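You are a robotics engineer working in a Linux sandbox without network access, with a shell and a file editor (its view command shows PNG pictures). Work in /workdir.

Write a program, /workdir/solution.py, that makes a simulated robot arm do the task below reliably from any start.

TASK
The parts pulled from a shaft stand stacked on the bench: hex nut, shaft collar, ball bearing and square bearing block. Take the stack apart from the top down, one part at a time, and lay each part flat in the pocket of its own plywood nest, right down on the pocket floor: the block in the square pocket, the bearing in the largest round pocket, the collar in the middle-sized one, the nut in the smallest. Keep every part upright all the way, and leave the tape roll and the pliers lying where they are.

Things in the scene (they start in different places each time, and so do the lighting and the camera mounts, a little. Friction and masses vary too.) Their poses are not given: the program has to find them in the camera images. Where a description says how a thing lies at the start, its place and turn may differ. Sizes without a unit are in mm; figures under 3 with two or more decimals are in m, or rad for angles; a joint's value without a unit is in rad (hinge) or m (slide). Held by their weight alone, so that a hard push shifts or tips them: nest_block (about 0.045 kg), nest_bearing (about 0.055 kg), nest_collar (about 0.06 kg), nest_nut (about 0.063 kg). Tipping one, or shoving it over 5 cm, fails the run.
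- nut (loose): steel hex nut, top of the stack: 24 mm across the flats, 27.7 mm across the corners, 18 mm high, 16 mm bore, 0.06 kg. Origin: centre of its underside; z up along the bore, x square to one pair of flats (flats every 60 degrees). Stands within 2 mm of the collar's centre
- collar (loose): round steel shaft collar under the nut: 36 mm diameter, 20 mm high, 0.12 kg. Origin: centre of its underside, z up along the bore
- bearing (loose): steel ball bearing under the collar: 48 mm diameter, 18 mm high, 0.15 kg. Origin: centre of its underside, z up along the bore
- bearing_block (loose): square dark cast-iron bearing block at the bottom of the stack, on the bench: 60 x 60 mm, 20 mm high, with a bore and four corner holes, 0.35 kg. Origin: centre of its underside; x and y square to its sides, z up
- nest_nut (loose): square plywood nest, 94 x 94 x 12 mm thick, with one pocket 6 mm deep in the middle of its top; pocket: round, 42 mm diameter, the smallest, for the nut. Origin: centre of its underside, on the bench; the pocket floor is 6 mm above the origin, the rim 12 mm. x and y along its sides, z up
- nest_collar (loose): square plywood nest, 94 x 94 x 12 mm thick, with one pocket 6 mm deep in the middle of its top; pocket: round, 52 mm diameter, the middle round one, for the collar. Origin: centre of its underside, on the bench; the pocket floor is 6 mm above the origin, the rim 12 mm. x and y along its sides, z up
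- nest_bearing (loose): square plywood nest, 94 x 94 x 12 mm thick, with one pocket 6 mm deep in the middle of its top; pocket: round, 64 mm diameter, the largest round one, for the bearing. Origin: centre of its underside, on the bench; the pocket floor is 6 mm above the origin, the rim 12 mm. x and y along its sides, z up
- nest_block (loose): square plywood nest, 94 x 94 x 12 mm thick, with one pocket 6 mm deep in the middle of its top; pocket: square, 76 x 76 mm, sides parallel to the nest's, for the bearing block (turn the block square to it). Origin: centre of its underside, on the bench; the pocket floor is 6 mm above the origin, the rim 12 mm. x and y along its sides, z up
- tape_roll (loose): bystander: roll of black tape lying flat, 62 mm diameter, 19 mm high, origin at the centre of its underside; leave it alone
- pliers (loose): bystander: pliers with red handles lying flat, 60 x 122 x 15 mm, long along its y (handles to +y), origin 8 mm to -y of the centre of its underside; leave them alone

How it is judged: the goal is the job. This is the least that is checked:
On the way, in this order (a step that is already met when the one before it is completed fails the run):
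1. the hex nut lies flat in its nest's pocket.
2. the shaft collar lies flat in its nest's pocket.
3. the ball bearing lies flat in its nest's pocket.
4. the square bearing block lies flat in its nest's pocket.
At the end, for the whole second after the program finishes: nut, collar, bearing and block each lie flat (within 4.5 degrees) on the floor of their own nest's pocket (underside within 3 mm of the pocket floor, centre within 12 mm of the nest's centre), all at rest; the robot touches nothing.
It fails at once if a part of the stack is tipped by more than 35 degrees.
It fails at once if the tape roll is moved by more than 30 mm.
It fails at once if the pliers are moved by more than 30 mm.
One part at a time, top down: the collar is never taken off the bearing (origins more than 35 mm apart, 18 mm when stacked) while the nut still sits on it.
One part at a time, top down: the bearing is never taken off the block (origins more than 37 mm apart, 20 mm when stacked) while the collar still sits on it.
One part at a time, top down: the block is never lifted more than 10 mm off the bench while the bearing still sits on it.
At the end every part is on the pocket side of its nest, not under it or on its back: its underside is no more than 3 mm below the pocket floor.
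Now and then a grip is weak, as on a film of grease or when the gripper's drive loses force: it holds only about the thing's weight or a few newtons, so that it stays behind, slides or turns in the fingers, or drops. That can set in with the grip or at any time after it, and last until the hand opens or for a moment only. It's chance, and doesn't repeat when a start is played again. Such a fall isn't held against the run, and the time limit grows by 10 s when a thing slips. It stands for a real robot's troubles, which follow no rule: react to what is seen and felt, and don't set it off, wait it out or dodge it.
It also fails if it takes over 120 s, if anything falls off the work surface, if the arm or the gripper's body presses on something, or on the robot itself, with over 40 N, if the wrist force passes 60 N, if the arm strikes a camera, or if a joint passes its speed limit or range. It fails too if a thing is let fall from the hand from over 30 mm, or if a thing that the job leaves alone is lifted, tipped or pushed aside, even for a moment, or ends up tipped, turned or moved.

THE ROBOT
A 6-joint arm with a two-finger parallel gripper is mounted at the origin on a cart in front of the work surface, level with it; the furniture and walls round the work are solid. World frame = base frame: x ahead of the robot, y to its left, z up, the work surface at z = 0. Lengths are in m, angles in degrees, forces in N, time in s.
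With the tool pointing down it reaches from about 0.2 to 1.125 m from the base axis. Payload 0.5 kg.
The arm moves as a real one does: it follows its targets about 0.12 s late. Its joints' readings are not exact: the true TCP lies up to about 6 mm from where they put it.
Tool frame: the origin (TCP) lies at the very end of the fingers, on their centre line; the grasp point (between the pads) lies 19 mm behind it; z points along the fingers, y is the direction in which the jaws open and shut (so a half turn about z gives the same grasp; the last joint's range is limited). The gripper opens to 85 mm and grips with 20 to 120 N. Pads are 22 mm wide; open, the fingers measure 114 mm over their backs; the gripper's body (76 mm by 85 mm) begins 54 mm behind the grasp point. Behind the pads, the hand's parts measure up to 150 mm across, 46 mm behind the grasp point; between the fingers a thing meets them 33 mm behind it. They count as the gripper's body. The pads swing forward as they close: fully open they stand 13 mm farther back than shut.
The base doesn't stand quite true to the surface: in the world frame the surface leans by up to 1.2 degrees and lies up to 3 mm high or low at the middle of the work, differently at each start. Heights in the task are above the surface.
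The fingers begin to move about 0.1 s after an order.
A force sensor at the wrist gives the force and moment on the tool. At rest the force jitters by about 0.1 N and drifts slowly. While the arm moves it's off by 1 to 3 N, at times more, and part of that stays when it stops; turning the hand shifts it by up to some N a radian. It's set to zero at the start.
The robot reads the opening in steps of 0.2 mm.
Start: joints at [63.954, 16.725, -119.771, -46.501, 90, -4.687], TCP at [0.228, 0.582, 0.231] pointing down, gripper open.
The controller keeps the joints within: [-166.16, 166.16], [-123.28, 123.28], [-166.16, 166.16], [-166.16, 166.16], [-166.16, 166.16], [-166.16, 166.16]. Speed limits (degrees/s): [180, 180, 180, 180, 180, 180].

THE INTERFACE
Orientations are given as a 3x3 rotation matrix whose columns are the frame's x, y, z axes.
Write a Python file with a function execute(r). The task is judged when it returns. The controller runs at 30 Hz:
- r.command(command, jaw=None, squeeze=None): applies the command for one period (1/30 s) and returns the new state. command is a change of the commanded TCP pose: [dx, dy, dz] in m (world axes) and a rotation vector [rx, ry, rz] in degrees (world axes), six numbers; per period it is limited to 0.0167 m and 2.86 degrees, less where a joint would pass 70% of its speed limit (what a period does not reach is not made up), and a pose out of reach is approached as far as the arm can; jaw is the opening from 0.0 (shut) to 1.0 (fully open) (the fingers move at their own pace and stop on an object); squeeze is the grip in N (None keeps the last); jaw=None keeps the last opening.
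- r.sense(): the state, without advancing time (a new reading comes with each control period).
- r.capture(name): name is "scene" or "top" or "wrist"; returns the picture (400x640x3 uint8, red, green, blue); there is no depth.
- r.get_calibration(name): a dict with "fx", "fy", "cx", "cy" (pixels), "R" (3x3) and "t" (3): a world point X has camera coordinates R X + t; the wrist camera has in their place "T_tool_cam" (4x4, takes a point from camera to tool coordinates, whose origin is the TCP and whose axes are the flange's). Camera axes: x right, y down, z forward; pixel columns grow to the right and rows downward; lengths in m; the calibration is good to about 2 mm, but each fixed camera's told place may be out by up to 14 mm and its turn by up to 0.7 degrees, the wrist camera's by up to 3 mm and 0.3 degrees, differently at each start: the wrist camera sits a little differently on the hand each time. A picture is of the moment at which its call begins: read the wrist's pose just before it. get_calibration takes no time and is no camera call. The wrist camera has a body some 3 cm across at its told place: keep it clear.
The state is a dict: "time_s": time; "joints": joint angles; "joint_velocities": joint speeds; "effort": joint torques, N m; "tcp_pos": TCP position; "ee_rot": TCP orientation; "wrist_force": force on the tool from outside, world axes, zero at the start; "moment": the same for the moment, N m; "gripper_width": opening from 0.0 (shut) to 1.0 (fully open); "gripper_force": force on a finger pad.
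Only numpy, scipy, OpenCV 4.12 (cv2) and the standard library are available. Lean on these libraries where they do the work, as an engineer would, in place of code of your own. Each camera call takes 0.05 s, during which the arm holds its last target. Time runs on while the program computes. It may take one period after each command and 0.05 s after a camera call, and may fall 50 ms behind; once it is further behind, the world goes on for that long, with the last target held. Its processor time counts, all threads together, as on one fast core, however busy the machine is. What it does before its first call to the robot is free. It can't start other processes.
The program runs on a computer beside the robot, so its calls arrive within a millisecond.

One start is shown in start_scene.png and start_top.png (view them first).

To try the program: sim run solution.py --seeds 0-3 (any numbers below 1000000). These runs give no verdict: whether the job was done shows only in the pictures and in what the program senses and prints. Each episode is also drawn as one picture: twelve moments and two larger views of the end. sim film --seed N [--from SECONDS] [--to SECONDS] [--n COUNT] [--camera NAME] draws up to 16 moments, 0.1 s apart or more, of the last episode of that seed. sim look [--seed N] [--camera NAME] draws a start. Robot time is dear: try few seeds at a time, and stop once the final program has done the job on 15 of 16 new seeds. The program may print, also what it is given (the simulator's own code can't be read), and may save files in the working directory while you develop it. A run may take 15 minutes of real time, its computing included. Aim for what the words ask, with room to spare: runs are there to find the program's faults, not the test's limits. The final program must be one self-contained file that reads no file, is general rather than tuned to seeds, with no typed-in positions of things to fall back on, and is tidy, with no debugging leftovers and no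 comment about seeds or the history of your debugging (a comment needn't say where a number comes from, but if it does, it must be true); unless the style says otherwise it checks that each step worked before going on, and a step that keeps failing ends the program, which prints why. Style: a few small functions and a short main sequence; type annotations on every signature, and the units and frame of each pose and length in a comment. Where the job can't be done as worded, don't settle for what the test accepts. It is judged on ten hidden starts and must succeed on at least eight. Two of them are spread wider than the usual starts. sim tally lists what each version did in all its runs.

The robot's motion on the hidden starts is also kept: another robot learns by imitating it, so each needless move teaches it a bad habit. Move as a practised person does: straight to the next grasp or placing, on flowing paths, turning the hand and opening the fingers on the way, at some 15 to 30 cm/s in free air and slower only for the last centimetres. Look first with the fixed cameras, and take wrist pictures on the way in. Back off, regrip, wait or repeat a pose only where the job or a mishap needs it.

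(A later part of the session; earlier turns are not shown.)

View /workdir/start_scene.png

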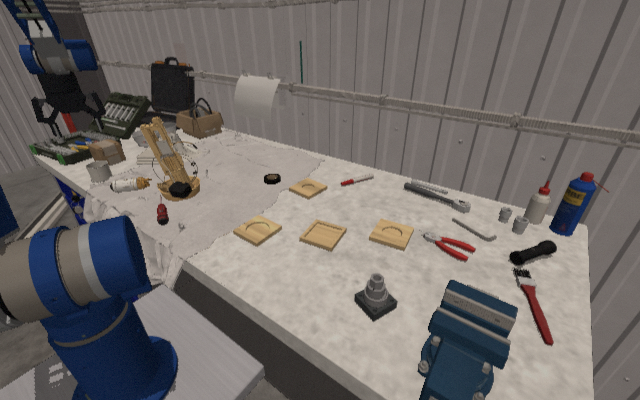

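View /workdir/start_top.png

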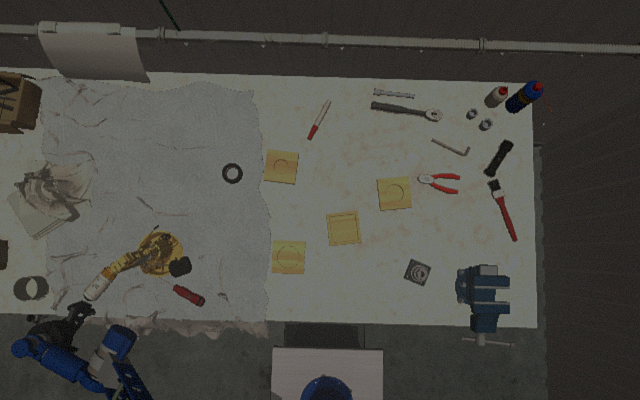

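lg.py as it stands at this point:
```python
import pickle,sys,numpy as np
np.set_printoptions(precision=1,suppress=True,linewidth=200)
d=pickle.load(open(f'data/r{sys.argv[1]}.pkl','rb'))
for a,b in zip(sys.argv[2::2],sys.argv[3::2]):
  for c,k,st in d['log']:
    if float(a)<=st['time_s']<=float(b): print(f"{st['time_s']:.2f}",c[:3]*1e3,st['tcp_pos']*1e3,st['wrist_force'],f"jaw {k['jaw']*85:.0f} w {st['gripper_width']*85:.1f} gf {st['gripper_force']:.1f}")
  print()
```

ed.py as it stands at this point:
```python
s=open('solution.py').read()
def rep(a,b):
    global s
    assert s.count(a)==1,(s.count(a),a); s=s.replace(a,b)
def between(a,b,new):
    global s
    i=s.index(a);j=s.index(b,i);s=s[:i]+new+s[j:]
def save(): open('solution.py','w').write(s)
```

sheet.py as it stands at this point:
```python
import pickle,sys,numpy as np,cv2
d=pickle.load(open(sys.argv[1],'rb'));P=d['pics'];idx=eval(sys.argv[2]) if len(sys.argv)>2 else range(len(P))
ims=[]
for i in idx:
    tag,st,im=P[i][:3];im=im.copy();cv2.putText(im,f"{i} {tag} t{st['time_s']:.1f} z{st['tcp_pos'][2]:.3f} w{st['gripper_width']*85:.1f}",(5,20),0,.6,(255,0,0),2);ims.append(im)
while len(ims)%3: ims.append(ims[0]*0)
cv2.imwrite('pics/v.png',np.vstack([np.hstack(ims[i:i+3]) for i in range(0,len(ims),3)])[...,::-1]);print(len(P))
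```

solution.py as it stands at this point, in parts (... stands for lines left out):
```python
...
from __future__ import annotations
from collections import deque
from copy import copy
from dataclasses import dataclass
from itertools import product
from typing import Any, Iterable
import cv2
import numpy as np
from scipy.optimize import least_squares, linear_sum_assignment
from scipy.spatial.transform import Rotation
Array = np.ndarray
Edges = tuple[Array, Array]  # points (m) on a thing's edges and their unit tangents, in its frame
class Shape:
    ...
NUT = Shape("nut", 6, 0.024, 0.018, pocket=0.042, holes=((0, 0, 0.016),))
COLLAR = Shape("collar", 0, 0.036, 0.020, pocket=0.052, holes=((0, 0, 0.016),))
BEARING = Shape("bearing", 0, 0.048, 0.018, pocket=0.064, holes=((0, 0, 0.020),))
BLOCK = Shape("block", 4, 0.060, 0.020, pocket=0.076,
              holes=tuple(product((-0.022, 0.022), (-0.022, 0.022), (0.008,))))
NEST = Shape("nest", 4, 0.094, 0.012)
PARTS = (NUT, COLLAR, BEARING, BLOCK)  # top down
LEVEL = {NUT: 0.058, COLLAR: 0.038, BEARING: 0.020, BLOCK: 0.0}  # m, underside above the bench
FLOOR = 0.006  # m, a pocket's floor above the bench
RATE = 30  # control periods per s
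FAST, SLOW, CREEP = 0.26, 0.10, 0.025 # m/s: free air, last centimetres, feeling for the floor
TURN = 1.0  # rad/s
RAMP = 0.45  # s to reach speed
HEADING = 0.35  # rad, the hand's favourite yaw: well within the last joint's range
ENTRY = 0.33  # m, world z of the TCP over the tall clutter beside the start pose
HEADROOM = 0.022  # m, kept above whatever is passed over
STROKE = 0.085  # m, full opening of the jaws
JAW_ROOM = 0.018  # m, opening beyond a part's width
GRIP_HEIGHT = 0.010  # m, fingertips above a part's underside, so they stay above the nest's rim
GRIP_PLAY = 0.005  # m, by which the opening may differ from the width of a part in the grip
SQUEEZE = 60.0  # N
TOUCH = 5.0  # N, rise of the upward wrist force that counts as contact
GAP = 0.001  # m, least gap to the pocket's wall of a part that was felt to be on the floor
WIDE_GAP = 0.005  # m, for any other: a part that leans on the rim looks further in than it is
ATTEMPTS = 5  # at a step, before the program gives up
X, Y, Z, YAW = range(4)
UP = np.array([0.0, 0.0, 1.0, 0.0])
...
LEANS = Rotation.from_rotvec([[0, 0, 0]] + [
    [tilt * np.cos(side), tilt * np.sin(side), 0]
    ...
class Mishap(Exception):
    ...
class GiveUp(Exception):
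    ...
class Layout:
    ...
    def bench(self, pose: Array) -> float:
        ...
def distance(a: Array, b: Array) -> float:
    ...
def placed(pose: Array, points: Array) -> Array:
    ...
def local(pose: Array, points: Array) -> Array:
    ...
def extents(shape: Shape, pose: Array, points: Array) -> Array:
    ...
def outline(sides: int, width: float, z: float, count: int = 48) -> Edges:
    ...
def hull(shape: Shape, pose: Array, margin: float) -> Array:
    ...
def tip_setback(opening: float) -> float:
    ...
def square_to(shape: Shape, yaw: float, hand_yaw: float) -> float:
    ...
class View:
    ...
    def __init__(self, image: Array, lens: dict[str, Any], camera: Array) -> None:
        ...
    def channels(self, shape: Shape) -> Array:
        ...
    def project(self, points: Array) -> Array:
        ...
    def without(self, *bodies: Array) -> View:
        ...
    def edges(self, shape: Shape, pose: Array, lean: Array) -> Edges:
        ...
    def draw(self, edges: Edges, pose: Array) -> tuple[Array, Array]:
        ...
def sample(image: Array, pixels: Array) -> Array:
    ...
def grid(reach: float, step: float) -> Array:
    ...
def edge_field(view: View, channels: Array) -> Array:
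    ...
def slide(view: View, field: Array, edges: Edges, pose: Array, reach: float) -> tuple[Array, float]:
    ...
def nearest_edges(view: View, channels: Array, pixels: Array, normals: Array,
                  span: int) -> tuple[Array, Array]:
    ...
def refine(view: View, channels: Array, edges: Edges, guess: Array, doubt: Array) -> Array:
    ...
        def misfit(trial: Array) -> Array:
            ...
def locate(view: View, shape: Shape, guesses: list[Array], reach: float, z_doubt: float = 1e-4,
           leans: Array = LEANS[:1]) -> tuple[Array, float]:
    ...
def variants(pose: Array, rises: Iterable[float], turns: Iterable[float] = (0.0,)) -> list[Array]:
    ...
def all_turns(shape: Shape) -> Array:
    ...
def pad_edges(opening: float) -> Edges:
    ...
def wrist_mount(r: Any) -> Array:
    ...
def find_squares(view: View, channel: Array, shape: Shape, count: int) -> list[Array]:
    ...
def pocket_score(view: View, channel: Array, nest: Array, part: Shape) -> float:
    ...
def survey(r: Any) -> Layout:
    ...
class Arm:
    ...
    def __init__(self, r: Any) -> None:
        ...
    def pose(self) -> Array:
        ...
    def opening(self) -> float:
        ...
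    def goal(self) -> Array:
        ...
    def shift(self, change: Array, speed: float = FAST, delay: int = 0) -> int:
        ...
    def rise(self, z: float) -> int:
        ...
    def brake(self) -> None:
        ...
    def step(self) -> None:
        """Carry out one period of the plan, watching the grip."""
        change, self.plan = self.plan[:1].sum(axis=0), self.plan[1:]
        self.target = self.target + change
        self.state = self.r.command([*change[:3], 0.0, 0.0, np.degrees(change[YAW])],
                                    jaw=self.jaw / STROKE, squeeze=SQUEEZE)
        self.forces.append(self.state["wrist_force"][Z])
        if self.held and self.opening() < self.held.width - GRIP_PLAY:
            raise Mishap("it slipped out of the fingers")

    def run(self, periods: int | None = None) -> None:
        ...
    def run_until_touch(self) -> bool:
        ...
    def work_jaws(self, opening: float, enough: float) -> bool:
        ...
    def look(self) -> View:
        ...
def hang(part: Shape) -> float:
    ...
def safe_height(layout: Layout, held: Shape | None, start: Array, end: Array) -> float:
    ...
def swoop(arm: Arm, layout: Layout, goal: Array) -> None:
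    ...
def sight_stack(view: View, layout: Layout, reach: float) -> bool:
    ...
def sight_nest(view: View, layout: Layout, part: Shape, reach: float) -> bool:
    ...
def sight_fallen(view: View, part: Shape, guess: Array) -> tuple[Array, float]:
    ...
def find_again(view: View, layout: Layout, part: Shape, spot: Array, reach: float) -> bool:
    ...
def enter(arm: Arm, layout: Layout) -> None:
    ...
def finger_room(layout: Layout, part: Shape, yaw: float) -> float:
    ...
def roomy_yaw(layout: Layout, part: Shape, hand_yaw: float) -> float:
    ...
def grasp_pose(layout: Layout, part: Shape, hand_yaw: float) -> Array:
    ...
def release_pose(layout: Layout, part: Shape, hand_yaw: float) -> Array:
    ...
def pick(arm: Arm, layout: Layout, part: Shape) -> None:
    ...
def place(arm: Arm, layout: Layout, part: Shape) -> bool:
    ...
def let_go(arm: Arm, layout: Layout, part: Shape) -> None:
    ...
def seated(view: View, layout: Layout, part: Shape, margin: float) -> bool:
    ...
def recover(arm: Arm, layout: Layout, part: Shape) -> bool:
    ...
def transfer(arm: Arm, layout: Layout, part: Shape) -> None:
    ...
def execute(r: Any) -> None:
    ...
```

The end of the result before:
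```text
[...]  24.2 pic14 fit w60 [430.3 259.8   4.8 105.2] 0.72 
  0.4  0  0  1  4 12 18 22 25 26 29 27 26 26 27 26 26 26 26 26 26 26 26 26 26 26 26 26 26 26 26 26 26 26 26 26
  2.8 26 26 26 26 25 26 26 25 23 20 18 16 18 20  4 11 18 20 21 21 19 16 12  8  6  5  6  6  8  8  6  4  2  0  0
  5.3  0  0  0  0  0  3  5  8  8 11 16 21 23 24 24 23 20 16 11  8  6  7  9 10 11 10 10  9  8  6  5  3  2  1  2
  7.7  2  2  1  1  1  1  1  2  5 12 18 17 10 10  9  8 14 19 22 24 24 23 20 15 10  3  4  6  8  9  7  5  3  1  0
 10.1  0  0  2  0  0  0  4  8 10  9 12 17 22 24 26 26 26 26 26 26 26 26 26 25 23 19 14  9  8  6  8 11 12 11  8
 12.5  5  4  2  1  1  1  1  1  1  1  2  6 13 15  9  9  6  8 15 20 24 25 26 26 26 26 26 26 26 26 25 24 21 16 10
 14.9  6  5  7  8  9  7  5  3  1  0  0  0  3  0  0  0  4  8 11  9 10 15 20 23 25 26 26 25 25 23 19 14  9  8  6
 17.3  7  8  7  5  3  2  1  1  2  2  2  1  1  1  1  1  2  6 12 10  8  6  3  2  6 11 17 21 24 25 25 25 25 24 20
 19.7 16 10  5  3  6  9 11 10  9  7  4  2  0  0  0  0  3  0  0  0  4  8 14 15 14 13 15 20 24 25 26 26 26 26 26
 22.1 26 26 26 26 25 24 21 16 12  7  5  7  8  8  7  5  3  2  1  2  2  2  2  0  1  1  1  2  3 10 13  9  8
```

```bash
cd /workdir; python3 lg.py 15 10.3 12.9 | awk '{print $1,$(NF-2),$NF}' | paste - - - - - - - - | head -12; cat > t10.py <<'E'
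import pickle,numpy as np,cv2,solution as S
rng=np.random.default_rng(1)
class R:
    def __init__(s,d,im=None):s.d=d;s.im=im
    def capture(s,n):return s.d[n] if s.im is None else s.im
    def get_calibration(s,n):return s.d['cal_'+n]
bad=0;n=0
for s in range(20):
    d=pickle.load(open(f'data/s{s}.pkl','rb'));L=S.survey(R(d))
    for k in range(6):
        g=np.exp(rng.uniform(-.6,.45));c=rng.uniform(.88,1.12,3);h=rng.uniform(0,.25);sg=rng.uniform(0,3)
        im=d['top']*(1-h)+h*110;im=np.clip(cv2.GaussianBlur(im,(0,0),rng.uniform(.1,.7))*g*c+rng.normal(0,sg,im.shape),0,255).astype('u1');n+=1
        try:
            M=S.survey(R(d,im));e=max([S.distance(M.nests[p],L.nests[p]) for p in S.PARTS]+[S.distance(M.parts[S.BLOCK],L.parts[S.BLOCK])])
        except S.GiveUp as x: e=9;print(x)
        if e>.006: bad+=1;print(s,round(g,2),c.round(2),round(h,2),round(sg,1),round(e,3))
print(bad,n)
E
python3 t10.py
```

```text
10.32 33.0 59.5	10.36 33.0 59.5	10.39 33.0 59.5	10.43 33.0 59.5	10.46 33.0 59.6	10.49 33.0 59.5	10.53 33.0 59.6	10.56 33.0 59.6
10.59 33.0 59.6	10.62 33.0 59.6	10.66 33.0 59.6	10.69 33.0 59.6	10.72 33.0 59.6	10.76 33.0 59.6	10.79 33.0 59.6	10.82 33.0 59.6
10.86 33.0 59.6	10.89 33.0 59.6	10.93 33.0 59.6	10.96 33.0 59.6	10.99 33.0 59.6	11.03 33.0 59.6	11.06 33.0 59.6	11.09 33.0 59.6
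11.12 33.0 59.6	11.16 33.0 59.6	11.19 33.0 59.6	11.22 33.0 59.6	11.26 33.0 59.6	11.29 33.0 59.6	11.32 33.0 59.6	11.36 33.0 59.6
11.39 33.0 59.6	11.43 33.0 59.6	11.46 33.0 59.6	11.49 33.0 59.6	11.53 33.0 59.6	11.56 33.0 59.6	11.59 33.0 59.6	11.62 33.0 59.6
11.66 33.0 59.6	11.69 33.0 59.6	11.72 33.0 59.6	11.76 34.1 32.1	11.79 35.2 11.3	11.82 35.3 6.3	11.86 32.3 62.5	11.89 32.2 59.6
11.93 32.2 59.5	11.96 32.2 59.6	12.04 32.2 59.6	12.07 32.2 59.6	12.11 32.2 59.6	12.14 32.2 59.6	12.18 32.2 59.6	12.21 32.2 59.6
12.24 32.2 59.6	12.28 32.2 59.6	12.31 32.2 59.6	12.34 32.2 59.6	12.38 32.2 59.6	12.41 32.2 59.6	12.44 32.2 59.6	12.47 32.2 59.6
12.51 32.2 59.6	12.54 32.2 59.6	12.57 32.2 59.6	12.61 32.2 59.6	12.64 32.2 59.6	12.68 32.2 59.6	12.71 32.2 59.6	12.74 32.2 59.6
12.78 32.2 60.1	12.81 32.2 60.5	12.84 32.2 60.6	12.88 32.2 60.5				
0 120
awk: cmd. line:1: (FILENAME=- FNR=77) fatal: attempt to access field -2
```

```bash
cd /workdir; python3 - <<'E'
from ed import *
rep('''        if self.held and self.opening() < self.held.width - GRIP_PLAY:
''','''        # The fingers flex in on a part that has slid towards their tips, yet still hold it.
        if self.held and self.opening() < self.held.width - 2 * GRIP_PLAY:
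''')
save()
E
md5sum solution.py; sim run solution.py --seeds 100-107 | sed 's/peaks.*limit): //' | grep -v printed: | tee final1.txt
cat > ends.py <<'E'
import re,sys,cv2,numpy as np
P=re.findall(r'seed (\d+) drawn, picture: (\S+)',open(sys.argv[1]).read());ims=[]
for s,p in P:
    im=cv2.imread(p)[675:];a=cv2.resize(im[100:420,140:520],(380,320));b=cv2.resize(im[140:340,730:1100],(592,320),interpolation=cv2.INTER_CUBIC)
    x=np.hstack([a,b]);cv2.putText(x,s,(5,25),0,.8,(0,0,255),2);ims.append(x)
if len(ims)%2: ims.append(ims[0]*0)
cv2.imwrite('pics/v.png',np.vstack([np.hstack(ims[i:i+2]) for i in range(0,len(ims),2)]))
E
python3 ends.py final1.txt
```

View /workdir/pics/v.png

```text
2ddac1512fc575d911ab3736f4eec743  solution.py
seed 100: ran (32.77 s, 0.38 s of it while the program computed)
  {'wrist_N': 10.81, 'joint_speed': 0.21}
    block: it slipped out of the fingers
    All four parts lie in their pockets.
seed 101: ran (28.67 s, 0.36 s of it while the program computed)
  {'wrist_N': 17.31, 'joint_speed': 0.29}
    All four parts lie in their pockets.
seed 102: ran (27.68 s, 0.37 s of it while the program computed)
  {'wrist_N': 10.6, 'joint_speed': 0.23}
    All four parts lie in their pockets.
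seed 103: ran (28.33 s, 0.32 s of it while the program computed)
  {'wrist_N': 13.03, 'joint_speed': 0.32}
    All four parts lie in their pockets.
seed 104: ran (26.07 s, 0.32 s of it while the program computed)
  {'wrist_N': 12.58, 'joint_speed': 0.31}
    All four parts lie in their pockets.
seed 105: ran (25.47 s, 0.32 s of it while the program computed)
  {'wrist_N': 9.56, 'joint_speed': 0.19}
    All four parts lie in their pockets.
seed 106: ran (27.11 s, 0.36 s of it while the program computed)
  {'wrist_N': 9.41, 'joint_speed': 0.24}
    All four parts lie in their pockets.
seed 107: ran (27.88 s, 0.3 s of it while the program computed)
  {'wrist_N': 13.0, 'joint_speed': 0.27}
    bearing: it slipped out of the fingers
    All four parts lie in their pockets.
seed 100 drawn, picture: /workdir/pics/film_55_100.png
seed 101 drawn, picture: /workdir/pics/film_55_101.png
seed 102 drawn, picture: /workdir/pics/film_55_102.png
seed 103 drawn, picture: /workdir/pics/film_55_103.png
seed 104 drawn, picture: /workdir/pics/film_55_104.png
seed 105 drawn, picture: /workdir/pics/film_55_105.png
seed 106 drawn, picture: /workdir/pics/film_55_106.png
seed 107 drawn, picture: /workdir/pics/film_55_107.png
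8 run
```

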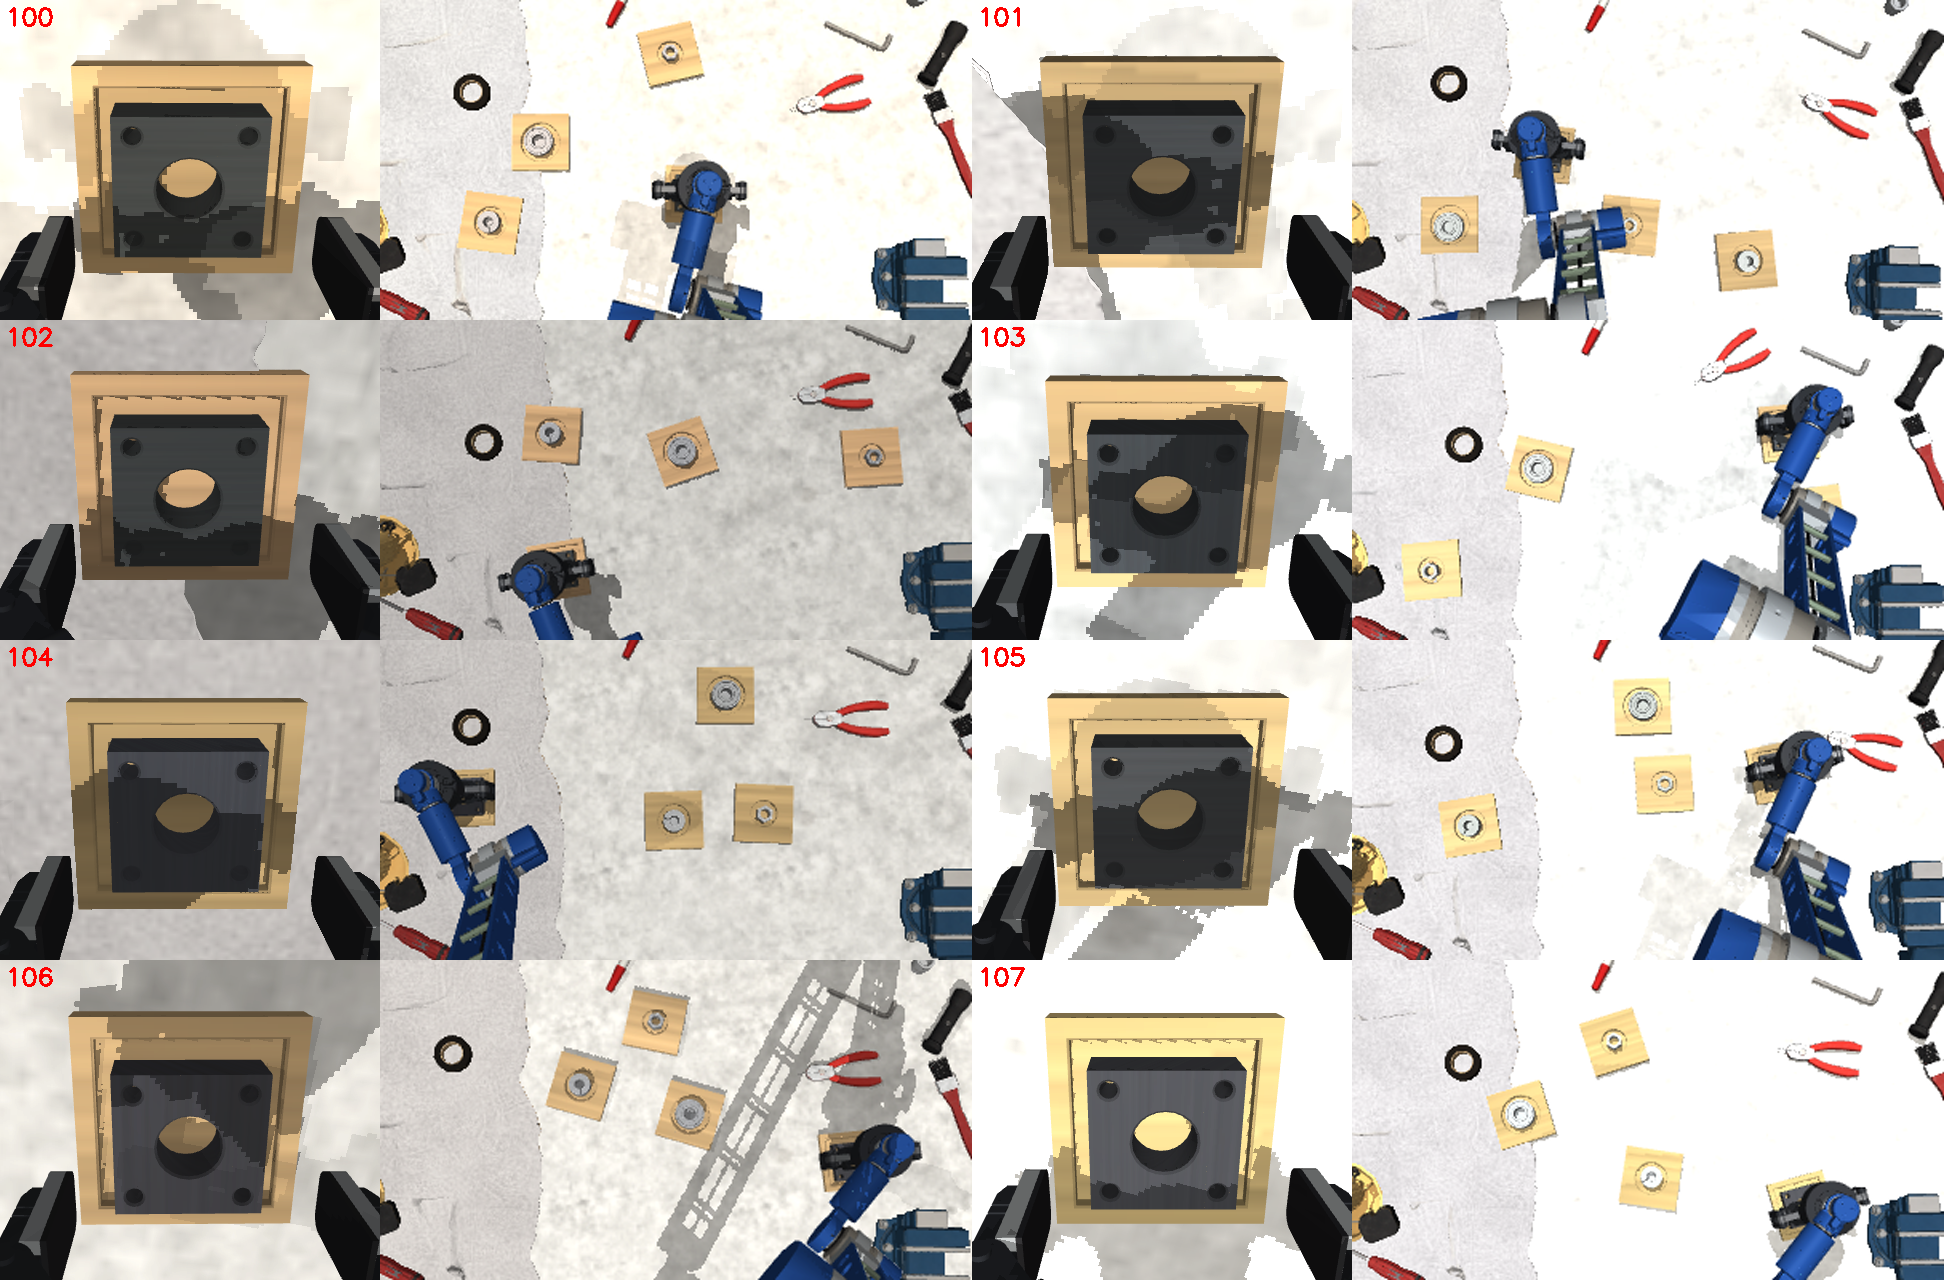

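```bash
cd /workdir; sim run solution.py --seeds 108-115 | sed 's/peaks.*limit): //' | grep -v printed: | tee final2.txt; python3 ends.py final2.txt; md5sum solution.py
```

View /workdir/pics/v.png

```text
seed 108: ran (26.87 s, 0.38 s of it while the program computed)
  {'wrist_N': 11.12, 'joint_speed': 0.25}
    All four parts lie in their pockets.
seed 109: ran (27.9 s, 0.35 s of it while the program computed)
  {'wrist_N': 9.67, 'joint_speed': 0.32}
    All four parts lie in their pockets.
seed 110: ran (28.36 s, 0.38 s of it while the program computed)
  {'wrist_N': 16.08, 'joint_speed': 0.27}
    All four parts lie in their pockets.
seed 111: ran (28.05 s, 0.3 s of it while the program computed)
  {'wrist_N': 13.97, 'joint_speed': 0.44}
    collar: it slipped out of the fingers
    All four parts lie in their pockets.
seed 112: ran (28.11 s, 0.29 s of it while the program computed)
  {'wrist_N': 10.5, 'joint_speed': 0.26}
    All four parts lie in their pockets.
seed 113: ran (31.87 s, 0.35 s of it while the program computed)
  {'wrist_N': 10.4, 'joint_speed': 0.24}
    nut: it slipped out of the fingers
    bearing: it slipped out of the fingers
    All four parts lie in their pockets.
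seed 114: ran (25.52 s, 0.3 s of it while the program computed)
  {'wrist_N': 13.2, 'joint_speed': 0.21}
    All four parts lie in their pockets.
seed 115: ran (26.95 s, 0.3 s of it while the program computed)
  {'wrist_N': 17.96, 'joint_speed': 0.31}
    All four parts lie in their pockets.
seed 108 drawn, picture: /workdir/pics/film_63_108.png
seed 109 drawn, picture: /workdir/pics/film_63_109.png
seed 110 drawn, picture: /workdir/pics/film_63_110.png
seed 111 drawn, picture: /workdir/pics/film_63_111.png
seed 112 drawn, picture: /workdir/pics/film_63_112.png
seed 113 drawn, picture: /workdir/pics/film_63_113.png
seed 114 drawn, picture: /workdir/pics/film_63_114.png
seed 115 drawn, picture: /workdir/pics/film_63_115.png
8 run
2ddac1512fc575d911ab3736f4eec743  solution.py
```

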